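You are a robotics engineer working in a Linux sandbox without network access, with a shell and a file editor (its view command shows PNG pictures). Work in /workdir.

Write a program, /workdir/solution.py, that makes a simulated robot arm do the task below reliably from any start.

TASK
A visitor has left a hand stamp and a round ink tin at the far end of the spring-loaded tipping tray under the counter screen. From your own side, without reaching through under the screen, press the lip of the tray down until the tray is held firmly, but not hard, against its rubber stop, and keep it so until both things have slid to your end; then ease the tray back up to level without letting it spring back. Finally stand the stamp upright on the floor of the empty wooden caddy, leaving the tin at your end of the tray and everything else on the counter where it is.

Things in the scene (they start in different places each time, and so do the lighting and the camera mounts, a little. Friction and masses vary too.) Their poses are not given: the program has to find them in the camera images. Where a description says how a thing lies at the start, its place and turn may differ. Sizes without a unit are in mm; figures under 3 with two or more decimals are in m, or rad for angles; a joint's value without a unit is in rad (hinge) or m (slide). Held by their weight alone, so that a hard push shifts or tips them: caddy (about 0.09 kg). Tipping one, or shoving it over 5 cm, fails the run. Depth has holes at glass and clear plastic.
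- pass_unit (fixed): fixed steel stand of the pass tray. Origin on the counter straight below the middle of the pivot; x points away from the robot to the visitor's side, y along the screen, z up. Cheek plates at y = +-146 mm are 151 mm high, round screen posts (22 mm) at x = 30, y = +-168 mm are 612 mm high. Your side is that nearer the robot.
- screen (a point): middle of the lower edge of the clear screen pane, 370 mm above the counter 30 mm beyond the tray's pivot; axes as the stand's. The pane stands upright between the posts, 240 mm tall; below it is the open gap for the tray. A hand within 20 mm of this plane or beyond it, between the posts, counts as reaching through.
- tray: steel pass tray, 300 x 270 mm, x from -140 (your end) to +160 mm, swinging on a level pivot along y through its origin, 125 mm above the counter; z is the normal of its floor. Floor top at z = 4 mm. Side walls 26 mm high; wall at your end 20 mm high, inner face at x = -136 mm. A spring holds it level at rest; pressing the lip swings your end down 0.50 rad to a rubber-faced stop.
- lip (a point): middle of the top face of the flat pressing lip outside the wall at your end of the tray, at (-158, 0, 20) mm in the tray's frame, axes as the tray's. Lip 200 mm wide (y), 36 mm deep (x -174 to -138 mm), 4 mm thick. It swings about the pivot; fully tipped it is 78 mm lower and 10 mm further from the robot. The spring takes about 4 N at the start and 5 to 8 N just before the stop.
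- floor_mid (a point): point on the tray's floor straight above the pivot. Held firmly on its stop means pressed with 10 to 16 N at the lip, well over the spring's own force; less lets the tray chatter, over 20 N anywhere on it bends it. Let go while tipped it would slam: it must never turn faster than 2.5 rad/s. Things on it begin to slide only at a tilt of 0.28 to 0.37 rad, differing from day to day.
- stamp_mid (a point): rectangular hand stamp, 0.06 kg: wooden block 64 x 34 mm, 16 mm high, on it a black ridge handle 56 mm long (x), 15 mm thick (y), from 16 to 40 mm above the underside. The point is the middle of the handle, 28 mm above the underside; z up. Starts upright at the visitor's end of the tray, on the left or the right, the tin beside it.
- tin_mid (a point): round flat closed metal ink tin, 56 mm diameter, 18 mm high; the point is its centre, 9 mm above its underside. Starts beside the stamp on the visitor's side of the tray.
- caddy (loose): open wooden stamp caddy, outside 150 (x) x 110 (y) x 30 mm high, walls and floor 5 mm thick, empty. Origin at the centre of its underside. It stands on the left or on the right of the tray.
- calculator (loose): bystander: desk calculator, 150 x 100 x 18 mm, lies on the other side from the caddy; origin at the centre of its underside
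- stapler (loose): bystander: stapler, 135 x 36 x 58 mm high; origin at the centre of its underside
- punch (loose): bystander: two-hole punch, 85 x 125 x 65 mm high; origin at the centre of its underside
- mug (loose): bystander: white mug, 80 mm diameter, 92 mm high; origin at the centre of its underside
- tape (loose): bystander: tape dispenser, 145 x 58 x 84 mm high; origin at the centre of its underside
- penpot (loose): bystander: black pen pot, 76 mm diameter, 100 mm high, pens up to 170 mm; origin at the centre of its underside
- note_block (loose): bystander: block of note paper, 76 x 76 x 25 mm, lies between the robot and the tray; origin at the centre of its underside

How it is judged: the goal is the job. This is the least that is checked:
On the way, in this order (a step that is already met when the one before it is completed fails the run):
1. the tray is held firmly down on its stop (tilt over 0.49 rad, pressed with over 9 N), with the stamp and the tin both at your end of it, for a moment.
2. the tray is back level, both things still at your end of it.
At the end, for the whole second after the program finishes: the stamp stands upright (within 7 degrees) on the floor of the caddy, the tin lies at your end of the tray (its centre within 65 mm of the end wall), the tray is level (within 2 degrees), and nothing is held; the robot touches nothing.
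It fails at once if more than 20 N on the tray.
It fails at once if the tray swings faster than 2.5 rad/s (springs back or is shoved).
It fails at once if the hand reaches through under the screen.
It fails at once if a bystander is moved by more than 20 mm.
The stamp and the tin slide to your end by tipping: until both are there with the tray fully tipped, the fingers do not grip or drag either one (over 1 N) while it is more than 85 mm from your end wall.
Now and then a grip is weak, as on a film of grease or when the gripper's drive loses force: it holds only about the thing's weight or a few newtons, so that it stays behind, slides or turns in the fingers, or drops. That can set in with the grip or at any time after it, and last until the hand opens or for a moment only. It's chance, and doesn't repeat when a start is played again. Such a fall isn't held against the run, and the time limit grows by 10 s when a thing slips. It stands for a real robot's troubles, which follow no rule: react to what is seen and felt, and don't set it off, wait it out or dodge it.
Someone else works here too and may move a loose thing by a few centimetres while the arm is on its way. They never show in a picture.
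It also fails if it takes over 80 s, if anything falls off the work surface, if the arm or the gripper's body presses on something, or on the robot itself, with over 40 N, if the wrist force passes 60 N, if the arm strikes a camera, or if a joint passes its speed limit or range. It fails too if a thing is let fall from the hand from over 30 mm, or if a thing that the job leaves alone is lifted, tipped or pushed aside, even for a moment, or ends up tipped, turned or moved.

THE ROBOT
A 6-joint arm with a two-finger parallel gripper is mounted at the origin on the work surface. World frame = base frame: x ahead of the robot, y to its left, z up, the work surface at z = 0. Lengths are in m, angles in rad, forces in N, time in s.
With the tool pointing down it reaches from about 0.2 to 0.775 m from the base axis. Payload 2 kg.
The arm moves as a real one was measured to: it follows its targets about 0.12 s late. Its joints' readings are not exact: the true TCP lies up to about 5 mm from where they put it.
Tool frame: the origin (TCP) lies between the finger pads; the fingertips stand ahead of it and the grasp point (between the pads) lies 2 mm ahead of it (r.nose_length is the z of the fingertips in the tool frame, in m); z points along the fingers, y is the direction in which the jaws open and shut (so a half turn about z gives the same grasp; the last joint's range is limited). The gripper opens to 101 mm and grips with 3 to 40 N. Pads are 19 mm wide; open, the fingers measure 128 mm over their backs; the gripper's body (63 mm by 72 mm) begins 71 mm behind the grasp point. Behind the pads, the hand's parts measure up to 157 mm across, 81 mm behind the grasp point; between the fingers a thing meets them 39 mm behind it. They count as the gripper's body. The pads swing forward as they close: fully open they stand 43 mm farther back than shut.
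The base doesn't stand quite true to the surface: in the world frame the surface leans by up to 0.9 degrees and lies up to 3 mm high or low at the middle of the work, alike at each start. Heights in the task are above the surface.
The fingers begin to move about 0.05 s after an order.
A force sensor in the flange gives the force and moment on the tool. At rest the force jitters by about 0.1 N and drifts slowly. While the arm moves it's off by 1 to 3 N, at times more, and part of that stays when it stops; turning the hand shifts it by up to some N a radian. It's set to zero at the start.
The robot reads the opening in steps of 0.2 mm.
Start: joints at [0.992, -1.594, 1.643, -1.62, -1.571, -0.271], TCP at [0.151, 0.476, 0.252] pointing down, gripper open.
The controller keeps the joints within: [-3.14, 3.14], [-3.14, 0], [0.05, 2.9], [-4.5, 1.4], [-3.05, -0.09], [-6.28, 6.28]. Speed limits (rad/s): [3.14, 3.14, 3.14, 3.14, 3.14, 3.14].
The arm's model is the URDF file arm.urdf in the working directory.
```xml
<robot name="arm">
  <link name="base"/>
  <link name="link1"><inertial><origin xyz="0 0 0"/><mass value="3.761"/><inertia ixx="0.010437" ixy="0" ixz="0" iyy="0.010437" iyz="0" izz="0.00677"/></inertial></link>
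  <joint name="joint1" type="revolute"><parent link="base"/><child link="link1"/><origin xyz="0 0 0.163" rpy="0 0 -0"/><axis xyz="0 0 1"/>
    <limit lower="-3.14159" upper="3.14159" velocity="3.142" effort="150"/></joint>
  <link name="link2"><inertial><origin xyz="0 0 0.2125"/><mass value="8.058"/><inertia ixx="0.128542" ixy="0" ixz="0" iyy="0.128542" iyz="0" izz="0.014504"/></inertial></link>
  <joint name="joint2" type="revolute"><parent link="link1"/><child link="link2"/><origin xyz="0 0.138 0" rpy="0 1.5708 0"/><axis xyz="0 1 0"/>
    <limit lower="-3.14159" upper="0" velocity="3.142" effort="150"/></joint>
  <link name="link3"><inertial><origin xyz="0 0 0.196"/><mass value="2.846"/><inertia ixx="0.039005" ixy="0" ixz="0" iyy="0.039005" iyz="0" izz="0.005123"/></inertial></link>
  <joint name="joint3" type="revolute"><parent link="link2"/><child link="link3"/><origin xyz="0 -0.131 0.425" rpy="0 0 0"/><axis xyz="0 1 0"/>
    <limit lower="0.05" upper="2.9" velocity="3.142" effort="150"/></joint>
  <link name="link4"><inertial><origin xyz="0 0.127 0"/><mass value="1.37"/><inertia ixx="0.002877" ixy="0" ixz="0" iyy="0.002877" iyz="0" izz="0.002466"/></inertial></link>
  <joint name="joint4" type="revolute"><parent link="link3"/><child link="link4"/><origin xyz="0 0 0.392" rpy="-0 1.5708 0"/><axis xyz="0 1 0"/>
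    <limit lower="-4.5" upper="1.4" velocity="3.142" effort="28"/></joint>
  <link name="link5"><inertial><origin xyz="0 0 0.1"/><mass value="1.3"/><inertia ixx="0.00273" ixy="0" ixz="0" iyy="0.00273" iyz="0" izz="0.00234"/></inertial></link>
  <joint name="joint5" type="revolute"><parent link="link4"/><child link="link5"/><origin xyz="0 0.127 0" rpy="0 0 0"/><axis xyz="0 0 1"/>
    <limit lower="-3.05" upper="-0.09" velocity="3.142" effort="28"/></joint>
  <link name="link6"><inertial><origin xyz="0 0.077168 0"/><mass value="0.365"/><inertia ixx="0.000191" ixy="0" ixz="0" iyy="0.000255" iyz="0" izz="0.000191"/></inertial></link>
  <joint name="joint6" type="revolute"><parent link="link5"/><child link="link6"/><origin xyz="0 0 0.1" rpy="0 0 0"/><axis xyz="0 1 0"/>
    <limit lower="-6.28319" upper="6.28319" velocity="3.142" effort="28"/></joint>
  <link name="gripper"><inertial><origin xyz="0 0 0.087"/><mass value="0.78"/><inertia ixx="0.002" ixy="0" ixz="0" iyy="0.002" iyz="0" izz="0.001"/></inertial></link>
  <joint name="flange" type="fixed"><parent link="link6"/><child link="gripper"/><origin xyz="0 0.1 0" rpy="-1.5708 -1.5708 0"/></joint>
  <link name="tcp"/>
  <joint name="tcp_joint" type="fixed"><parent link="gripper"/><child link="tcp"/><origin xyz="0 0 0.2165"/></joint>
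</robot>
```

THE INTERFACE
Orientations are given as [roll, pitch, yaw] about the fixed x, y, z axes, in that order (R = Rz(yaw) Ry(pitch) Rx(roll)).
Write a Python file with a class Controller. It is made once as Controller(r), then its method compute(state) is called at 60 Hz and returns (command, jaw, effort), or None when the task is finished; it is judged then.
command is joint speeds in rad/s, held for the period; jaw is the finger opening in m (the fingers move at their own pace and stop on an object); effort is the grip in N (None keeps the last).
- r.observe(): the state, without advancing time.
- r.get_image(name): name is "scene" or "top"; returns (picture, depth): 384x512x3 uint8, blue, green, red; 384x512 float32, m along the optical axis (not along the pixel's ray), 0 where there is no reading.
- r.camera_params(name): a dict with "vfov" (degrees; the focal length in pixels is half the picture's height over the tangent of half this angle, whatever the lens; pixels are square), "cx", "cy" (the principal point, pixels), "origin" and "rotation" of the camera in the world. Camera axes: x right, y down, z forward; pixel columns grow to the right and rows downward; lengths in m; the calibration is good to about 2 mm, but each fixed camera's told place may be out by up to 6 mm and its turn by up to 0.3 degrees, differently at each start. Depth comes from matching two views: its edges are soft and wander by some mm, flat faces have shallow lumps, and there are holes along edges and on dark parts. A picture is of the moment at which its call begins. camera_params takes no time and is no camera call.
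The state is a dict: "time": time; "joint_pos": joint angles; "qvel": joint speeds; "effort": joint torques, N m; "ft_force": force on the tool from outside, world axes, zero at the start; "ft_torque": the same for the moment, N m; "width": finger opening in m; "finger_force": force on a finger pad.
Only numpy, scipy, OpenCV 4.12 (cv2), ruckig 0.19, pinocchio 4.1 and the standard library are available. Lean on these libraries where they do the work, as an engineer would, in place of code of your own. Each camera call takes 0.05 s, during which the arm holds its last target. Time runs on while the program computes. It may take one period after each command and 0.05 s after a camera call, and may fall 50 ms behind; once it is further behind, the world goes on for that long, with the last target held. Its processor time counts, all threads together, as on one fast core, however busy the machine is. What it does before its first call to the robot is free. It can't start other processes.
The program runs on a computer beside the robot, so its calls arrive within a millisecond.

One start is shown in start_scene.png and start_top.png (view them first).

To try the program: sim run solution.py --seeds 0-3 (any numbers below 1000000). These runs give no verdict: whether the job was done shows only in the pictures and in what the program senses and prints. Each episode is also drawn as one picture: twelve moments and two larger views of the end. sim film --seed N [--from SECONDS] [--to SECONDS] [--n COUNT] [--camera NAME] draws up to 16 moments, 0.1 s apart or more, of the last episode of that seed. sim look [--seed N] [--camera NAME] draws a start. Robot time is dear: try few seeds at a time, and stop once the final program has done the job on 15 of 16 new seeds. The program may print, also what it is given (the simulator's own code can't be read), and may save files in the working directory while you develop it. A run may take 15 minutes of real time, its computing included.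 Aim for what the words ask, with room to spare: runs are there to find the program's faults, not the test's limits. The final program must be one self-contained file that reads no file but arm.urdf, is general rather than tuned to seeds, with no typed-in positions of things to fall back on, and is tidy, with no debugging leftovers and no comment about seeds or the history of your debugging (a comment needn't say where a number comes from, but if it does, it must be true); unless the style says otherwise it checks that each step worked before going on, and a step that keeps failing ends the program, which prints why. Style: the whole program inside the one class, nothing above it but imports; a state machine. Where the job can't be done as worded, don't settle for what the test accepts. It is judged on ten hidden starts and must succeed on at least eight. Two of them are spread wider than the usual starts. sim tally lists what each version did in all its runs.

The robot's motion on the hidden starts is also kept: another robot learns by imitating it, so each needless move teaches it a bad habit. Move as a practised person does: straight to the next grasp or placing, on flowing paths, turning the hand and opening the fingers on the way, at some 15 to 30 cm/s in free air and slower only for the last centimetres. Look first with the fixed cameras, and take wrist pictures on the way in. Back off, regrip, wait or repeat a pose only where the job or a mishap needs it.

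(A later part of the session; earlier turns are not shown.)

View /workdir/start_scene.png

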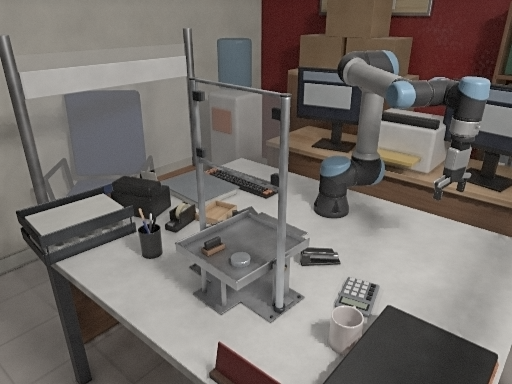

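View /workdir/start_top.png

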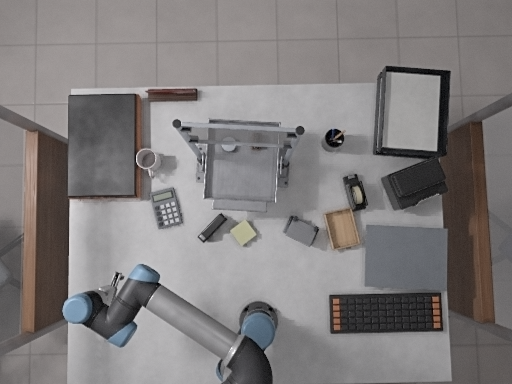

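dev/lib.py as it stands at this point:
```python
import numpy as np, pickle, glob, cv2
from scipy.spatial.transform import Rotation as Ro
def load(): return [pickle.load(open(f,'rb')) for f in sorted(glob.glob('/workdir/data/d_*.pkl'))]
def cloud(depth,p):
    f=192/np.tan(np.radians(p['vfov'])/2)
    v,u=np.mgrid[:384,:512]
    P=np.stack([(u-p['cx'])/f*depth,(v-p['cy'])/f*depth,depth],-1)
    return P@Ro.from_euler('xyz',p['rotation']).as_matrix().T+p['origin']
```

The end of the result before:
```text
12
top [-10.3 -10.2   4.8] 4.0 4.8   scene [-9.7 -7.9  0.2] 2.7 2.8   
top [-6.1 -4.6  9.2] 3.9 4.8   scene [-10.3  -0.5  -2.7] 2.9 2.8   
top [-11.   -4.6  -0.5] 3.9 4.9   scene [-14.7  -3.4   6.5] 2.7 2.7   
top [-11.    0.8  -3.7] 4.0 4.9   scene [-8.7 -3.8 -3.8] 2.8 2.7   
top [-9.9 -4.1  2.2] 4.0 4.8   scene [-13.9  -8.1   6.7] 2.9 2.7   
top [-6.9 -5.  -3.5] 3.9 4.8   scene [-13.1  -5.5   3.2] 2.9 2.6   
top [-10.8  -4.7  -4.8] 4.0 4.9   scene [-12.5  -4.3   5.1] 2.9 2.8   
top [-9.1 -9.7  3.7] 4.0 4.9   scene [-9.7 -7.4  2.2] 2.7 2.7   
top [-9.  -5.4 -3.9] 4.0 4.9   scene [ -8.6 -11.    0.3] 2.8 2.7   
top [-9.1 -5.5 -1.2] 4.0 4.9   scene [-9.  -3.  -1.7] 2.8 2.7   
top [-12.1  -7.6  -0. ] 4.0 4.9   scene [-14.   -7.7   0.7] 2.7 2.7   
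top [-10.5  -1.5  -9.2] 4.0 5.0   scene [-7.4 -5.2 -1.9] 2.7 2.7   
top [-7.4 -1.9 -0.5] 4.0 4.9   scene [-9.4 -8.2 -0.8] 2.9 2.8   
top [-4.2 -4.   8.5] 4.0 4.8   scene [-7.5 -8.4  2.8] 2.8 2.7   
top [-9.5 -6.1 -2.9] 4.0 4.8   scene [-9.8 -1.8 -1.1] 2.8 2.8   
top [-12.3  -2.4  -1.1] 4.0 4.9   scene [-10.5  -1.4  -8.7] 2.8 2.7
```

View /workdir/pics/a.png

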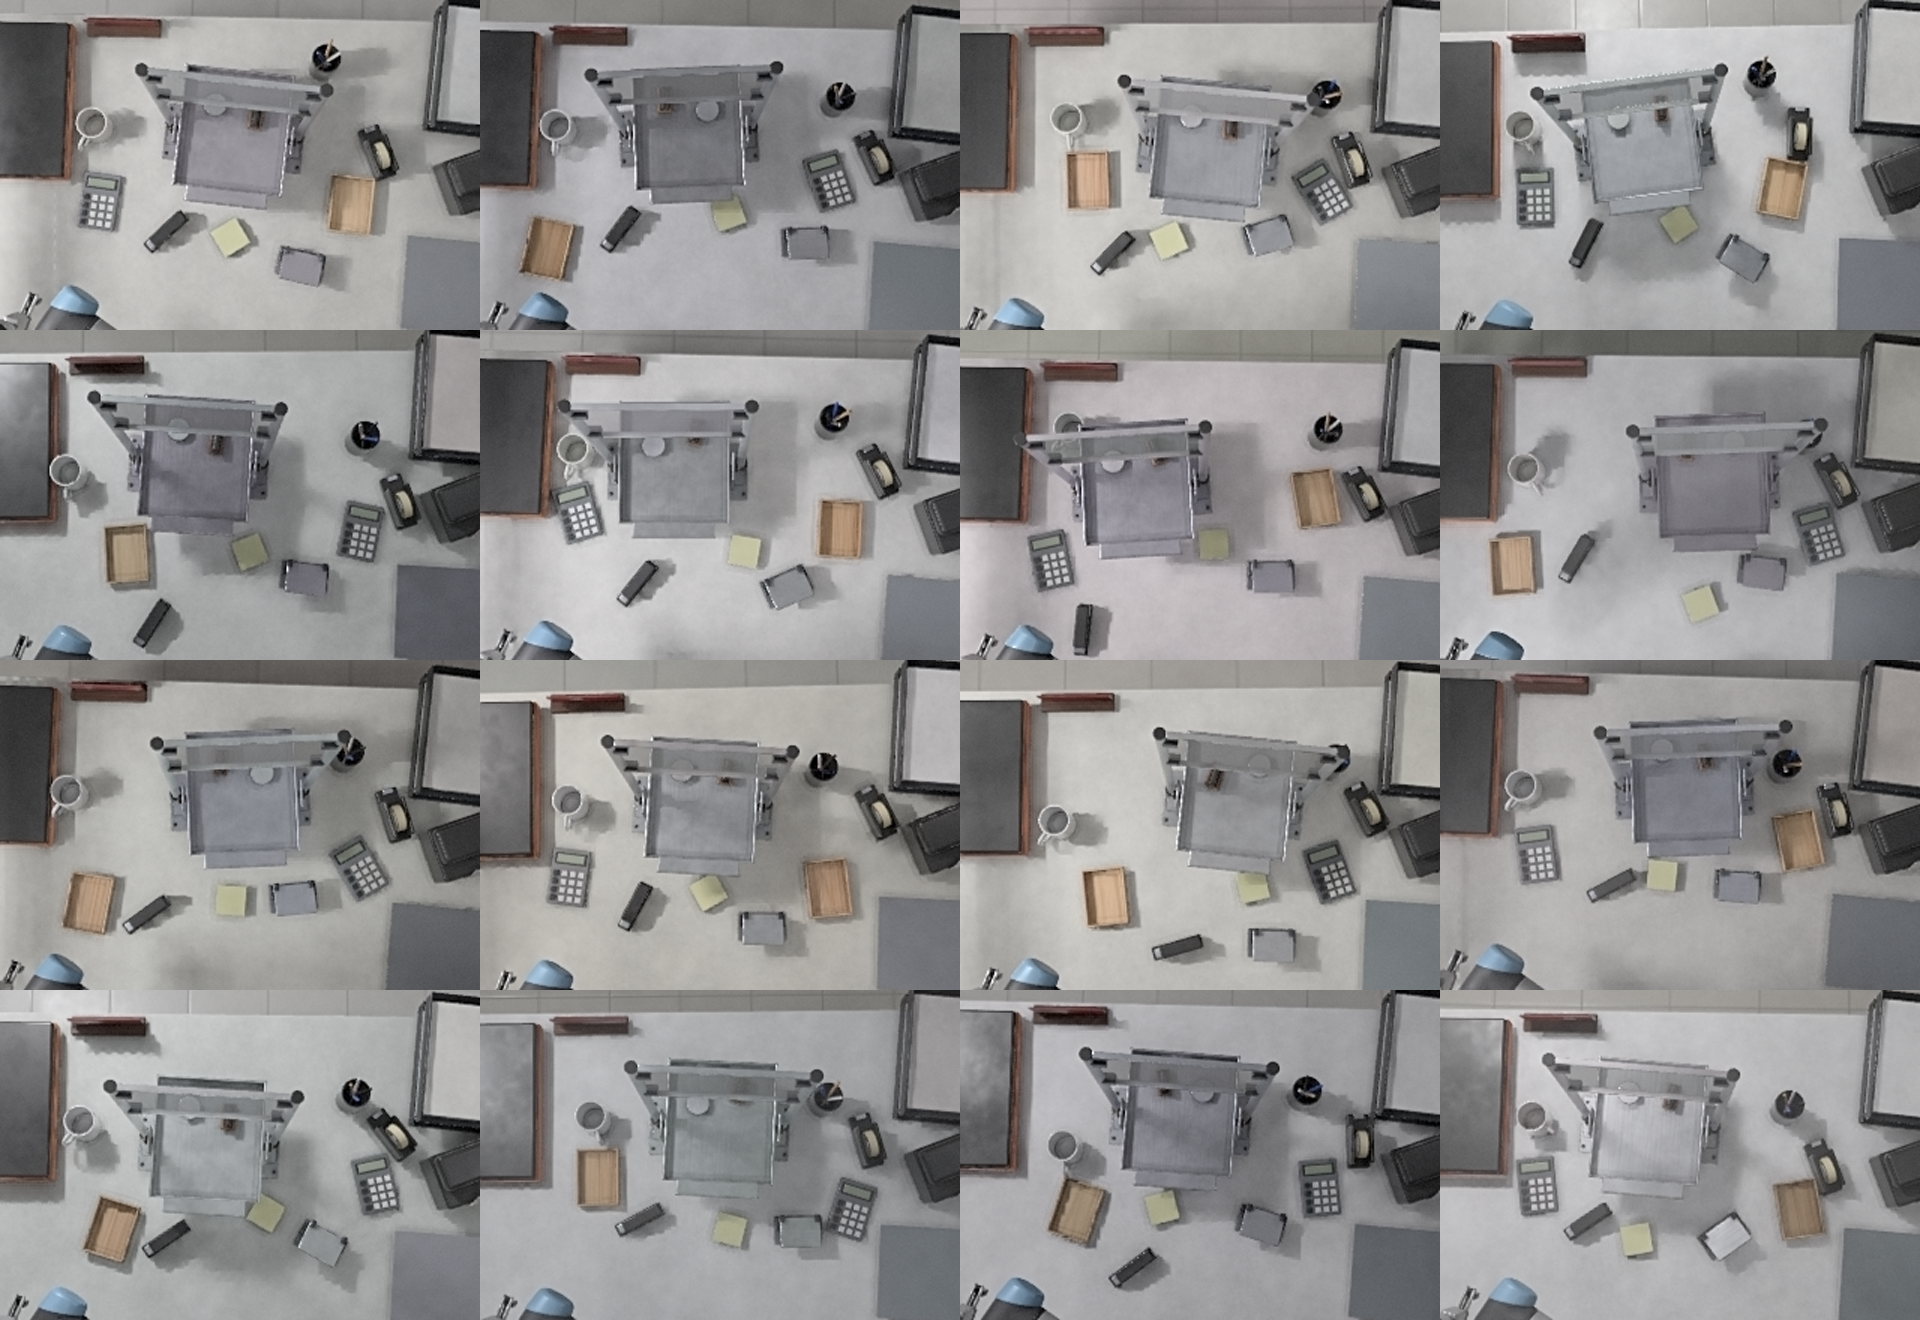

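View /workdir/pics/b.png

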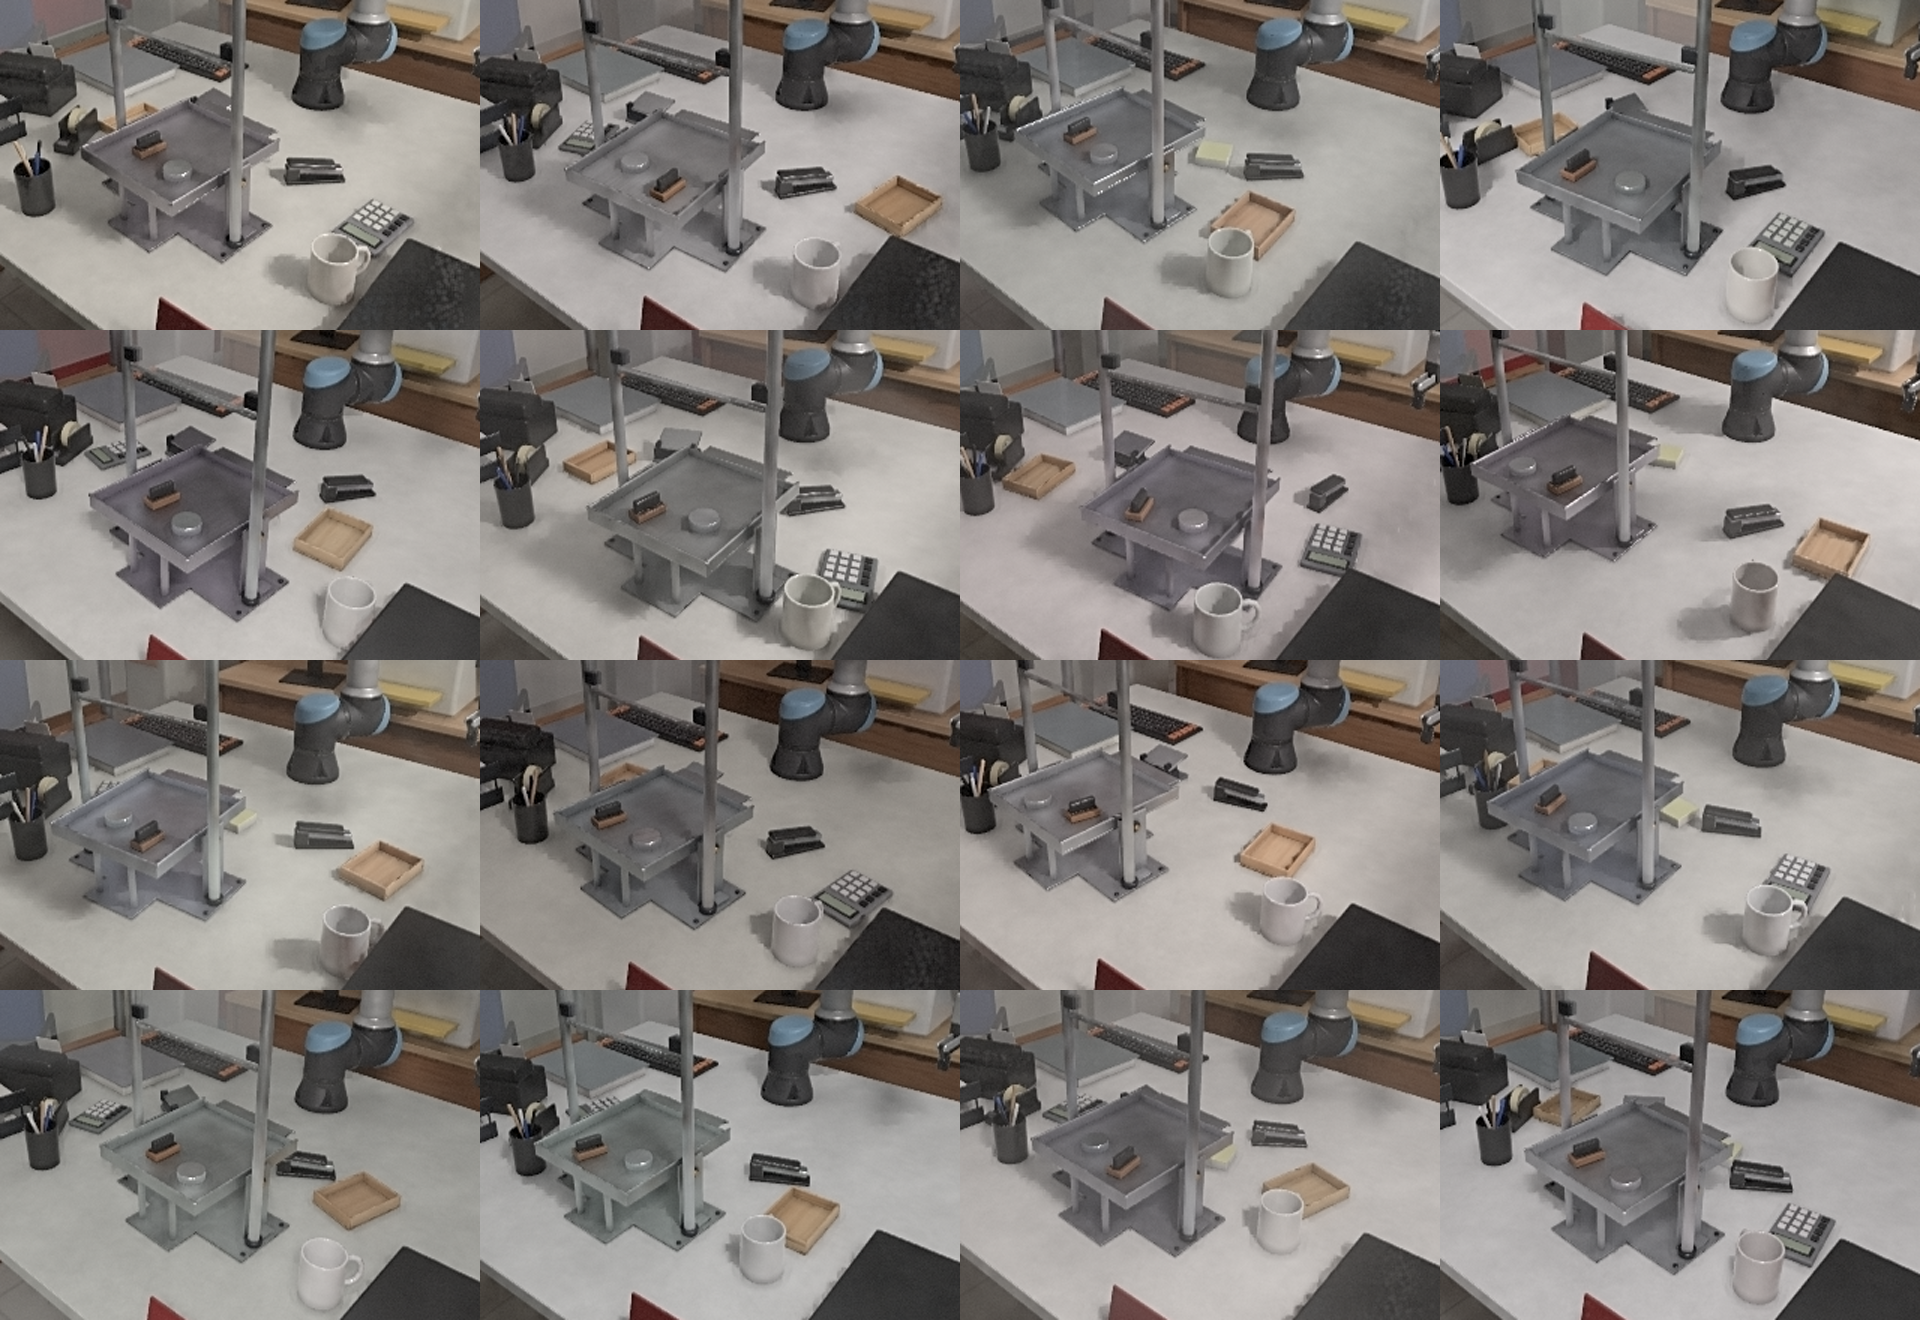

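```bash
cd /workdir/dev; cat > t1.py <<'E'
from lib import *
import time
from scipy.optimize import least_squares
D=load()
def plane(W,dp):
    P=W[::3,::3][dp[::3,::3]>0]
    P=P[(abs(P[:,2])<.03)&(P[:,0]>.1)&(P[:,0]<.9)&(abs(P[:,1])<.55)]
    for th in (.012,.008,.008,.008):
        A=np.c_[P[:,:2],np.ones(len(P))]; c=np.linalg.lstsq(A,P[:,2],rcond=None)[0]; P=P[abs(P[:,2]-A@c)<th]
    return c
BOX=np.array([[-140,160,-135,135,0,4],[-140,-136,-135,135,0,20],[156,160,-135,135,0,26],[-140,160,-135,-131,0,26],[-140,160,131,135,0,26],[-174,-138,-100,100,16,20]])/1000
def sdf(P):
    c=(BOX[:,0::2]+BOX[:,1::2])/2;h=(BOX[:,1::2]-BOX[:,0::2])/2
    q=abs(P[:,None]-c)-h
    d=(np.linalg.norm(np.maximum(q,0),axis=2)+np.minimum(q.max(2),0)).min(1)
    post=np.hypot(P[:,0]-.03,abs(P[:,1])-.168)-.011
    return np.minimum(d,post)
def loc(P,x):
    c,s=np.cos(x[2]),np.sin(x[2]); return (P-[x[0],x[1],.125])@np.array([[c,-s,0],[s,c,0],[0,0,1]])
def box2(Q,x0,x1,hy):
    q=abs(Q[:,:2]-[(x0+x1)/2,0])-[(x1-x0)/2,hy]
    return np.linalg.norm(np.maximum(q,0),axis=1)+np.minimum(q.max(1),0)
ims=[]
for d in D:
    C={};O={};pl={n:plane(cloud(d[n][0][1],d[n+'_p']),d[n][0][1]) for n in('top','scene')}
    m=(pl['top']+pl['scene'])/2
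    for n in pl:
        dp=d[n][0][1];W=cloud(dp,d[n+'_p']);o=d[n+'_p']['origin'];c=pl[n]
        R=Ro.align_vectors([[-m[0],-m[1],1]],[[-c[0],-c[1],1]])[0].as_matrix()
        Rc=Ro.align_vectors([[0,0,1]],[[-m[0],-m[1],1]])[0].as_matrix()
        W=((W-o)@R.T+o)@Rc.T; o2=Rc@o
        h=(o[2]-c@[o[0],o[1],1])/np.sqrt(1+c[0]**2+c[1]**2)
        W[...,2]+=h-o2[2];o2[2]=h; W[dp==0]=np.nan;C[n]=W;O[n]=o2
    P=np.vstack([W.reshape(-1,3) for W in C.values()]);P=P[(abs(P[:,2]-.135)<.02)&(abs(P[:,0]-.6)<.4)&(abs(P[:,1])<.4)]
    g=np.zeros((170,170),np.uint8);ij=((P[:,:2]-[.2,-.4])/.005).astype(int);g[ij[:,1],ij[:,0]]=1
    g=cv2.morphologyEx(cv2.morphologyEx(g,cv2.MORPH_CLOSE,np.ones((3,3))),cv2.MORPH_OPEN,cv2.getStructuringElement(cv2.MORPH_ELLIPSE,(9,9)))
    cn=max(cv2.findContours(g,0,1)[0],key=cv2.contourArea);(cx,cy),sz,a=cv2.minAreaRect(cn)
    a=np.radians((a+45)%90-45);x0=np.array([.2025+cx*.005+.007*np.cos(a),-.3975+cy*.005,a])
    out=[]
    for n in C:
        P=C[n].reshape(-1,3);Q=loc(P,x0);k=((abs(Q[:,0])<.2)&(abs(Q[:,1])<.14)&(Q[:,2]>0)&(Q[:,2]<.035))|((abs(Q[:,0]-.03)<.03)&(abs(abs(Q[:,1])-.168)<.03)&(Q[:,2]>.04)&(Q[:,2]<.23))
        P=P[k];t=time.time()
        r=least_squares(lambda x:sdf(loc(P,x)),x0,loss='cauchy',f_scale=.004,x_scale=[1,1,5],xtol=1e-4);out.append(r.x)
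        floor=np.median(loc(P,r.x)[:,2][(abs(loc(P,r.x)[:,0]+.05)<.06)&(abs(loc(P,r.x)[:,1])<.1)])
        print(n,len(P),'%.2f'%(time.time()-t),np.round(r.x*1000,1),'%.1f'%(floor*1e3),end=' ')
        im=cv2.resize(d[n][0][0],None,fx=4,fy=4,interpolation=cv2.INTER_CUBIC)
        # overlay
        ok=np.isfinite(C[n][...,0]);dp=d[n][0][1];p=d[n+'_p'];f=192/np.tan(np.radians(p['vfov'])/2)
        v,u=np.mgrid[:384,:512];Pc=np.stack([(u-p['cx'])/f*dp,(v-p['cy'])/f*dp,dp],-1)[ok][::50]
        M=np.linalg.lstsq(np.c_[loc(C[n][ok][::50],r.x),np.ones(len(Pc))],Pc,rcond=None)[0]
        pts=np.array([[-174,100,20],[-174,-100,20],[-140,135,26],[-140,-135,26],[160,135,26],[160,-135,26],[30,168,487],[30,-168,487]])/1000
        q=np.c_[pts,np.ones(8)]@M;uv=(q[:,:2]/q[:,2:]*f+[p['cx'],p['cy']]+.5)*4-.5
        for w in uv: cv2.circle(im,tuple(np.round(w).astype(int).tolist()),2,(0,0,255),-1)
        c=uv[:6].mean(0).astype(int);ims.append(im[c[1]-280:c[1]+220,c[0]-330:c[0]+330])
    print('diff',np.round((out[0]-out[1])*1000,1),'coarse',np.round((x0-out[1])*1000))
cv2.imwrite('../pics/a.png',np.vstack([np.hstack(ims[0:6:2]),np.hstack(ims[1:6:2])]))
E
python t1.py
```

View /workdir/pics/a.png

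```text
top 4012 0.07 [605.6  26.9 -89.6] 4.8 scene 5682 0.08 [606.3  26.3 -89. ] 3.0 diff [-0.7  0.6 -0.6] coarse [-1.  4. -6.]
top 3509 0.07 [637.4  63.7  60.4] 3.8 scene 5719 0.08 [631.6  63.   59.7] 2.8 diff [5.8 0.6 0.7] coarse [-4. -2.  7.]
top 4175 0.09 [ 595.4  -43.1 -106.7] 5.0 scene 4837 0.12 [ 587.2  -46.4 -104. ] 3.0 diff [ 8.1  3.3 -2.7] coarse [  5.   4. 104.]
top 3738 0.07 [615.1  85.2 111. ] 5.1 scene 6528 0.05 [617.9  77.8 108.2] 2.9 diff [-2.8  7.4  2.8] coarse [-3. -1. -9.]
top 3936 0.04 [619.8  84.4 -75.2] 5.2 scene 6600 0.14 [627.4  85.7 -67.5] 3.1 diff [-7.6 -1.3 -7.7] coarse [-6.  0. -6.]
top 3970 0.05 [613.5 120.2  26.2] 4.5 scene 6972 0.12 [613.  122.2  21.8] 4.4 diff [ 0.4 -2.   4.4] coarse [ -4.  -2. -22.]
top 3688 0.08 [573.  157.7  69.7] 4.2 scene 6244 0.07 [576.2 155.9  84.9] 4.4 diff [ -3.2   1.9 -15.2] coarse [ -1. -10. -26.]
top 4198 0.11 [ 595.  -103.    47.4] 5.1 scene 4568 0.08 [ 600.3 -103.2   50.5] 3.3 diff [-5.3  0.2 -3.1] coarse [ -1.  -7. -50.]
top 4017 0.06 [623.3 -39.   58.3] 4.7 scene 5004 0.09 [623.  -29.5  71.1] 3.2 diff [  0.3  -9.4 -12.8] coarse [ -4. -12. -17.]
top 3507 0.06 [617.   29.7 -81.4] 4.1 scene 5531 0.10 [602.7  26.3 -78.7] 3.7 diff [14.3  3.4 -2.7] coarse [0. 4. 4.]
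top 3751 0.07 [ 607.2  -93.1 -112.8] 5.1 scene 4622 0.07 [ 612.8  -96.7 -111.5] 3.7 diff [-5.6  3.6 -1.3] coarse [-5. -4.  1.]
top 3790 0.09 [632.4 -37.7  72.2] 5.2 scene 5177 0.08 [625.1 -32.9  61.9] 3.6 diff [ 7.2 -4.8 10.3] coarse [  2.  -8. -14.]
top 3932 0.11 [581.4  56.1 -57.1] 5.0 scene 5143 0.17 [579.7  60.7 -46.6] 2.2 diff [  1.7  -4.6 -10.4] coarse [  3. -10. -27.]
top 3573 0.07 [618.5 -12.9 -53.6] 4.0 scene 5105 0.14 [614.1  -9.1 -55.3] 2.6 diff [ 4.4 -3.9  1.6] coarse [  4.   0. -11.]
top 3796 0.09 [621.4  36.8 -40.7] 4.4 scene 5720 0.08 [621.5  30.7 -55.7] 2.3 diff [-0.1  6.1 15. ] coarse [-1.  1.  3.]
top 3641 0.07 [615.   87.  -63.6] 4.4 scene 6396 0.15 [602.8  79.8 -76.8] 4.0 diff [12.3  7.2 13.1] coarse [ 3.  3. 46.]
```

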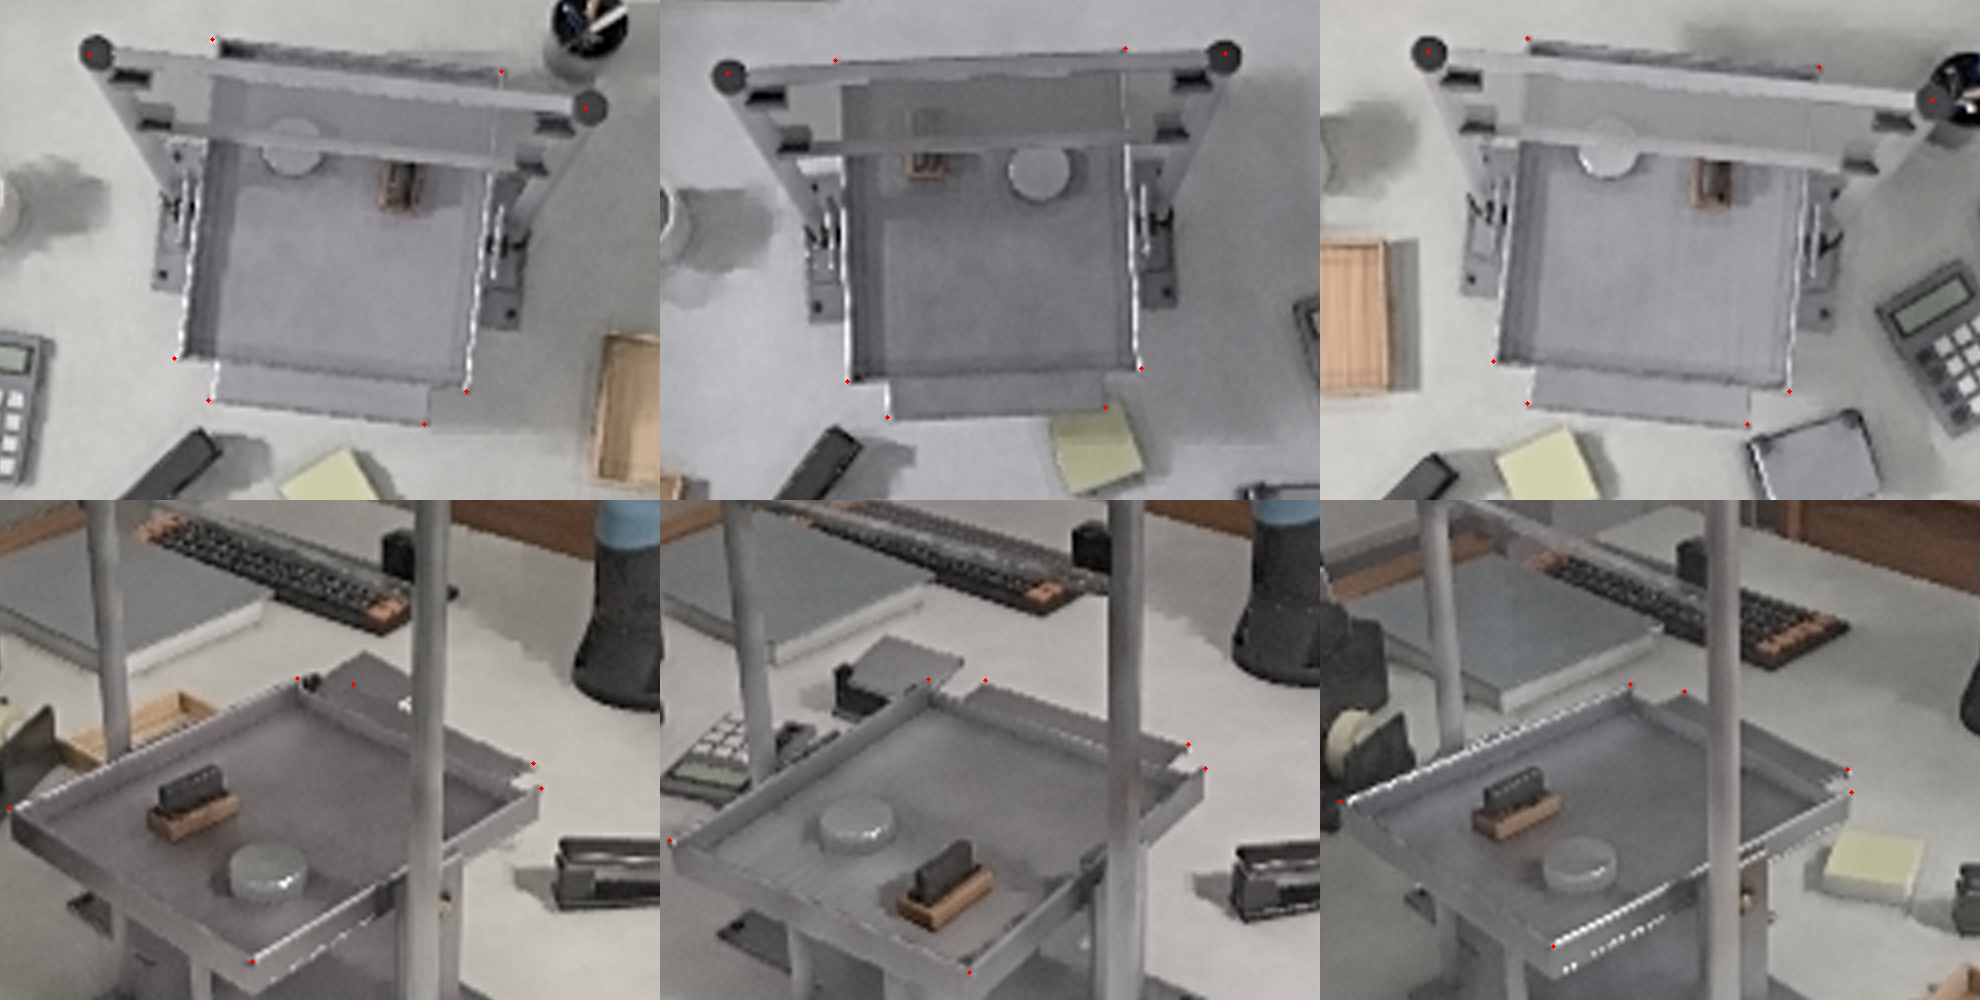

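```bash
cd /workdir; cat > dev/exp1.py <<'E'
import cv2, pickle, time
import numpy as np
import pinocchio as pin
from ruckig import InputParameter, Ruckig, Trajectory
from scipy.optimize import least_squares
from scipy.spatial.transform import Rotation

class Controller:
    DT=1/60
    BOX=np.array([[-140,160,-135,135,0,4],[-140,-136,-135,135,0,20],[156,160,-135,135,0,26],[-140,160,-135,-131,0,26],[-140,160,131,135,0,26],[-174,-138,-100,100,16,20]])/1000
    def __init__(s,r):
        s.r=r; s.model=pin.buildModelFromUrdf('arm.urdf'); s.data=s.model.createData(); s.tcp=s.model.getFrameId('tcp')
        s.log=[];s.pics=[]
        s.cams={}
        dep={n:r.get_image(n) for n in('top','scene')}
        pl={}
        for n in dep:
            p=r.camera_params(n);f=192/np.tan(np.radians(p['vfov'])/2);v,u=np.mgrid[:384,:512]
            c=dict(f=f,c=np.array([p['cx'],p['cy']]),R=Rotation.from_euler('xyz',p['rotation']).as_matrix(),o=np.array(p['origin']),px=np.stack([(u-p['cx'])/f,(v-p['cy'])/f,np.ones(u.shape)],-1))
            s.cams[n]=c;d=dep[n][1][::3,::3]
            P=((c['px'][::3,::3]*d[...,None])[d>0])@c['R'].T+c['o']
            P=P[(abs(P[:,2])<.03)&(P[:,0]>.1)&(P[:,0]<.9)&(abs(P[:,1])<.55)]
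            for th in (.012,.008,.008,.008):
                A=np.c_[P[:,:2],np.ones(len(P))]; k=np.linalg.lstsq(A,P[:,2],rcond=None)[0]; P=P[abs(P[:,2]-A@k)<th]
            pl[n]=k
        m=(pl['top']+pl['scene'])/2
        up=lambda k:Rotation.align_vectors([[-k[0],-k[1],1]],[[0,0,1]])[0].as_matrix()
        s.C=pin.SE3(up(m),np.array([0,0,m[2]]))
        cl={}
        for n,c in s.cams.items():
            k=pl[n];h=c['o'][2]-k@[*c['o'][:2],1]
            c['R']=up(k).T@c['R'];c['o']=s.C.actInv(c['o']);c['o'][2]=h
            d=dep[n][1];cl[n]=(c['px']*d[...,None])[d>0]@c['R'].T+c['o']
        P=np.vstack(list(cl.values()));P=P[(abs(P[:,2]-.135)<.02)&(abs(P[:,0]-.6)<.4)&(abs(P[:,1])<.4)]
        g=np.zeros((170,170),np.uint8);ij=((P[:,:2]-[.2,-.4])/.005).astype(int);g[ij[:,1],ij[:,0]]=1
        g=cv2.morphologyEx(cv2.morphologyEx(g,cv2.MORPH_CLOSE,np.ones((3,3))),cv2.MORPH_OPEN,cv2.getStructuringElement(cv2.MORPH_ELLIPSE,(9,9)))
        cn=max(cv2.findContours(g,0,1)[0],key=cv2.contourArea);(cx,cy),sz,a=cv2.minAreaRect(cn)
        a=np.radians((a+45)%90-45);x0=np.array([.2025+cx*.005+.007*np.cos(a),-.3975+cy*.005,a])
        def loc(P,x):
            c,n=np.cos(x[2]),np.sin(x[2]); return (P-[x[0],x[1],.125])@np.array([[c,-n,0],[n,c,0],[0,0,1]])
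        def sdf(P):
            c=(s.BOX[:,0::2]+s.BOX[:,1::2])/2;h=(s.BOX[:,1::2]-s.BOX[:,0::2])/2
            q=abs(P[:,None]-c)-h
            d=(np.linalg.norm(np.maximum(q,0),axis=2)+np.minimum(q.max(2),0)).min(1)
            return np.minimum(d,np.hypot(P[:,0]-.03,abs(P[:,1])-.168)-.011)
        fit={}
        for n,P in cl.items():
            Q=loc(P,x0);k=((abs(Q[:,0])<.2)&(abs(Q[:,1])<.14)&(Q[:,2]>0)&(Q[:,2]<.035))|((abs(Q[:,0]-.03)<.03)&(abs(abs(Q[:,1])-.168)<.03)&(Q[:,2]>.04)&(Q[:,2]<.23))
            P=P[k];fit[n]=least_squares(lambda x:sdf(loc(P,x)),x0,loss='cauchy',f_scale=.004,x_scale=[1,1,5],xtol=1e-4).x
        x=(fit['top']+fit['scene'])/2
        for n,c in s.cams.items(): c['o'][:2]+=x[:2]-fit[n][:2]
        s.tray=x; s.T=pin.SE3(pin.rpy.rpyToMatrix(0,0,x[2]),np.array([x[0],x[1],.125]))
        st=r.observe();s.q=st['joint_pos'].copy();s.nose=pin.SE3(np.eye(3),np.array([0,0,r.nose_length]))
        s.ref=s.fk(s.q);print(st['time'],x,pin.rpy.matrixToRpy(s.ref.rotation));s.jaw=0.;s.g=s.run()
        s.pics.append(('start',0,dep))
    def fk(s,q):
        pin.framesForwardKinematics(s.model,s.data,q);return s.C.actInv(s.data.oMf[s.tcp]*s.nose)
    def snap(s,tag): s.pics.append((tag,s.st['time'],{n:s.r.get_image(n) for n in('top','scene')}))
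    def go(s,pts,R,v,ve=0):
        pts=np.array([s.ref.translation.copy()]+pts);t=np.linspace(0,1,200)[:,None];P=[np.tile(p,(200,1)) for p in pts]
        while len(P)>1:P=[a*(1-t)+b*t for a,b in zip(P,P[1:])]
        P=P[0];S=np.r_[0,np.cumsum(np.linalg.norm(np.diff(P,axis=0),axis=1))];R0=s.ref.rotation.copy();w=pin.log3(R0.T@R)
        i=InputParameter(1);i.current_position=[0];i.target_position=[S[-1]];i.target_velocity=[ve];i.max_velocity=[v];i.max_acceleration=[.8];i.max_jerk=[6]
        tr=Trajectory(1);Ruckig(1).calculate(i,tr)
        for t in np.arange(s.DT,tr.duration+s.DT,s.DT):
            d=tr.at_time(min(t,tr.duration))[0][0];u=min(d/S[-1]/.9,1)
            s.ref=pin.SE3(R0@pin.exp3(w*u*u*(3-2*u)),np.array([np.interp(d,S,P[:,k]) for k in range(3)]));yield
    def lip(s,th,gap=0):
        return s.T.act(pin.rpy.rpyToMatrix(0,-th,0)@np.array([-.157,0,.02+gap+.008*abs(np.sin(th-.3))]))+[0,0,s.dz]
    def run(s):
        s.dz=0;s.tag='go';s.th=0
        R=s.T.rotation@pin.rpy.rpyToMatrix(0,-.3,0)@np.diag([1.,-1,-1])
        if (R.T@s.ref.rotation)[1,1]<0:R=R@np.diag([-1.,-1,1])
        p=s.lip(0,.012)
        yield from s.go([p+[0,0,.09],p+[0,0,.06],p],R,.3,.03)
        s.tag='touch';F0=None;k=0
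        while 1:
            k+=1
            if k==7:F0=s.F.copy()
            if F0 is not None and s.F[2]-F0[2]>2: break
            s.ref.translation=s.ref.translation-[0,0,.03*s.DT];yield
        s.dz=s.fk(s.st['joint_pos']).translation[2]-s.lip(0)[2];print('dz',s.dz,F0)
        s.th=(s.lip(0)[2]-s.ref.translation[2])/.157;s.tag='press';w=.2
        while 1:
            Fn=(s.F-F0)@s.T.rotation@[-np.sin(s.th),0,np.cos(s.th)]
            if Fn>10 or s.th>.6:break
            w+=np.clip(np.clip((.47-s.th)*4,.04,.45)-w,-.03,.03)
            s.th+=w*s.DT;s.ref.translation=s.lip(s.th);yield
        s.tag='hold'
        for k in range(90):
            Fn=(s.F-F0)@s.T.rotation@[-np.sin(.5),0,np.cos(.5)]
            if k>20:s.th+=np.clip((13-Fn)*.004,-.03,.03)*s.DT
            s.ref.translation=s.lip(s.th);yield
        s.snap('stop');s.tag='up';w=0
        while s.th>-.05:
            w+=np.clip(np.clip((s.th+.07)*5,.1,.5)-w,-.03,.03)
            s.th-=w*s.DT;s.ref.translation=s.lip(s.th);yield
        s.tag='free'
        for k in range(30):yield
        s.snap('level')
        s.jaw=.045
        R=s.T.rotation@np.diag([1.,-1,-1])
        if (R.T@s.ref.rotation)[1,1]<0:R=R@np.diag([-1.,-1,1])
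        yield from s.go([s.lip(0,.06),s.T.act(np.array([-.104,.0,.07]))],R,.2)
        for k in range(20):yield
        s.snap('over')
    def compute(s,st):
        s.st=st;s.F=s.C.rotation.T@st['ft_force']
        try:next(s.g)
        except StopIteration:
            pickle.dump(dict(log=s.log,pics=s.pics,tray=s.tray,cams={n:{k:v for k,v in c.items() if k!='px'} for n,c in s.cams.items()}),open('/workdir/data/e_%d.pkl'%(s.tray[1]*1e4),'wb'));return None
        q=s.q.copy();goal=s.C*s.ref*s.nose.inverse()
        for _ in range(3):
            J=pin.computeFrameJacobian(s.model,s.data,q,s.tcp);pin.framesForwardKinematics(s.model,s.data,q)
            q=q+np.linalg.solve(J,pin.log6(s.data.oMf[s.tcp].actInv(goal)).vector)
        v=(q-s.q)/s.DT;s.q=q
        s.log.append((st['time'],s.tag,s.th,s.T.actInv(s.ref.translation),s.T.actInv(s.fk(st['joint_pos']).translation),s.T.rotation.T@s.F,st['width'],st['finger_force'],st['ft_torque']))
        return v,s.jaw,40
E
sim run dev/exp1.py --seeds 0-1; ls data pics
```

```text
seed 0: ran (12.37 s, 0.26 s of it while the program computed)
  peaks (forces smoothed over 0.04 s; joint_speed as a share of its limit): {'wrist_N': 18.88, 'joint_speed': 0.5}
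  printed:
    0.3583 [ 0.59143501 -0.04558565 -0.10859384] [ 3.12980097 -0.00750595  1.26304788]
    dz -8.512464254678553e-05 [ 5.21697665 -6.78098529  1.7988438 ]
seed 1: ran (11.77 s, 0.29 s of it while the program computed)
  peaks (forces smoothed over 0.04 s; joint_speed as a share of its limit): {'wrist_N': 18.18, 'joint_speed': 0.51}
  printed:
    0.3917 [0.61753093 0.08113538 0.10903631] [ 3.13291263 -0.00397101  1.26303288]
    dz 0.006896397446206376 [-5.60382074 -0.19562642 -0.71823081]
seed 0 drawn, picture: /workdir/pics/film_18_0.png
seed 1 drawn, picture: /workdir/pics/film_18_1.png
2 run
data:
d_1799225386950.pkl
d_1799225387007.pkl
d_1799225387018.pkl
d_1799225387033.pkl
d_1799225479502.pkl
d_1799225479516.pkl
d_1799225479519.pkl
d_1799225479523.pkl
d_1799225483456.pkl
d_1799225483474.pkl
d_1799225483528.pkl
d_1799225483550.pkl
d_1799225487294.pkl
d_1799225487416.pkl
d_1799225487490.pkl
d_1799225487566.pkl
e_-455.pkl
e_811.pkl

pics:
a.png
b.png
film_18_0.png
film_18_1.png
```

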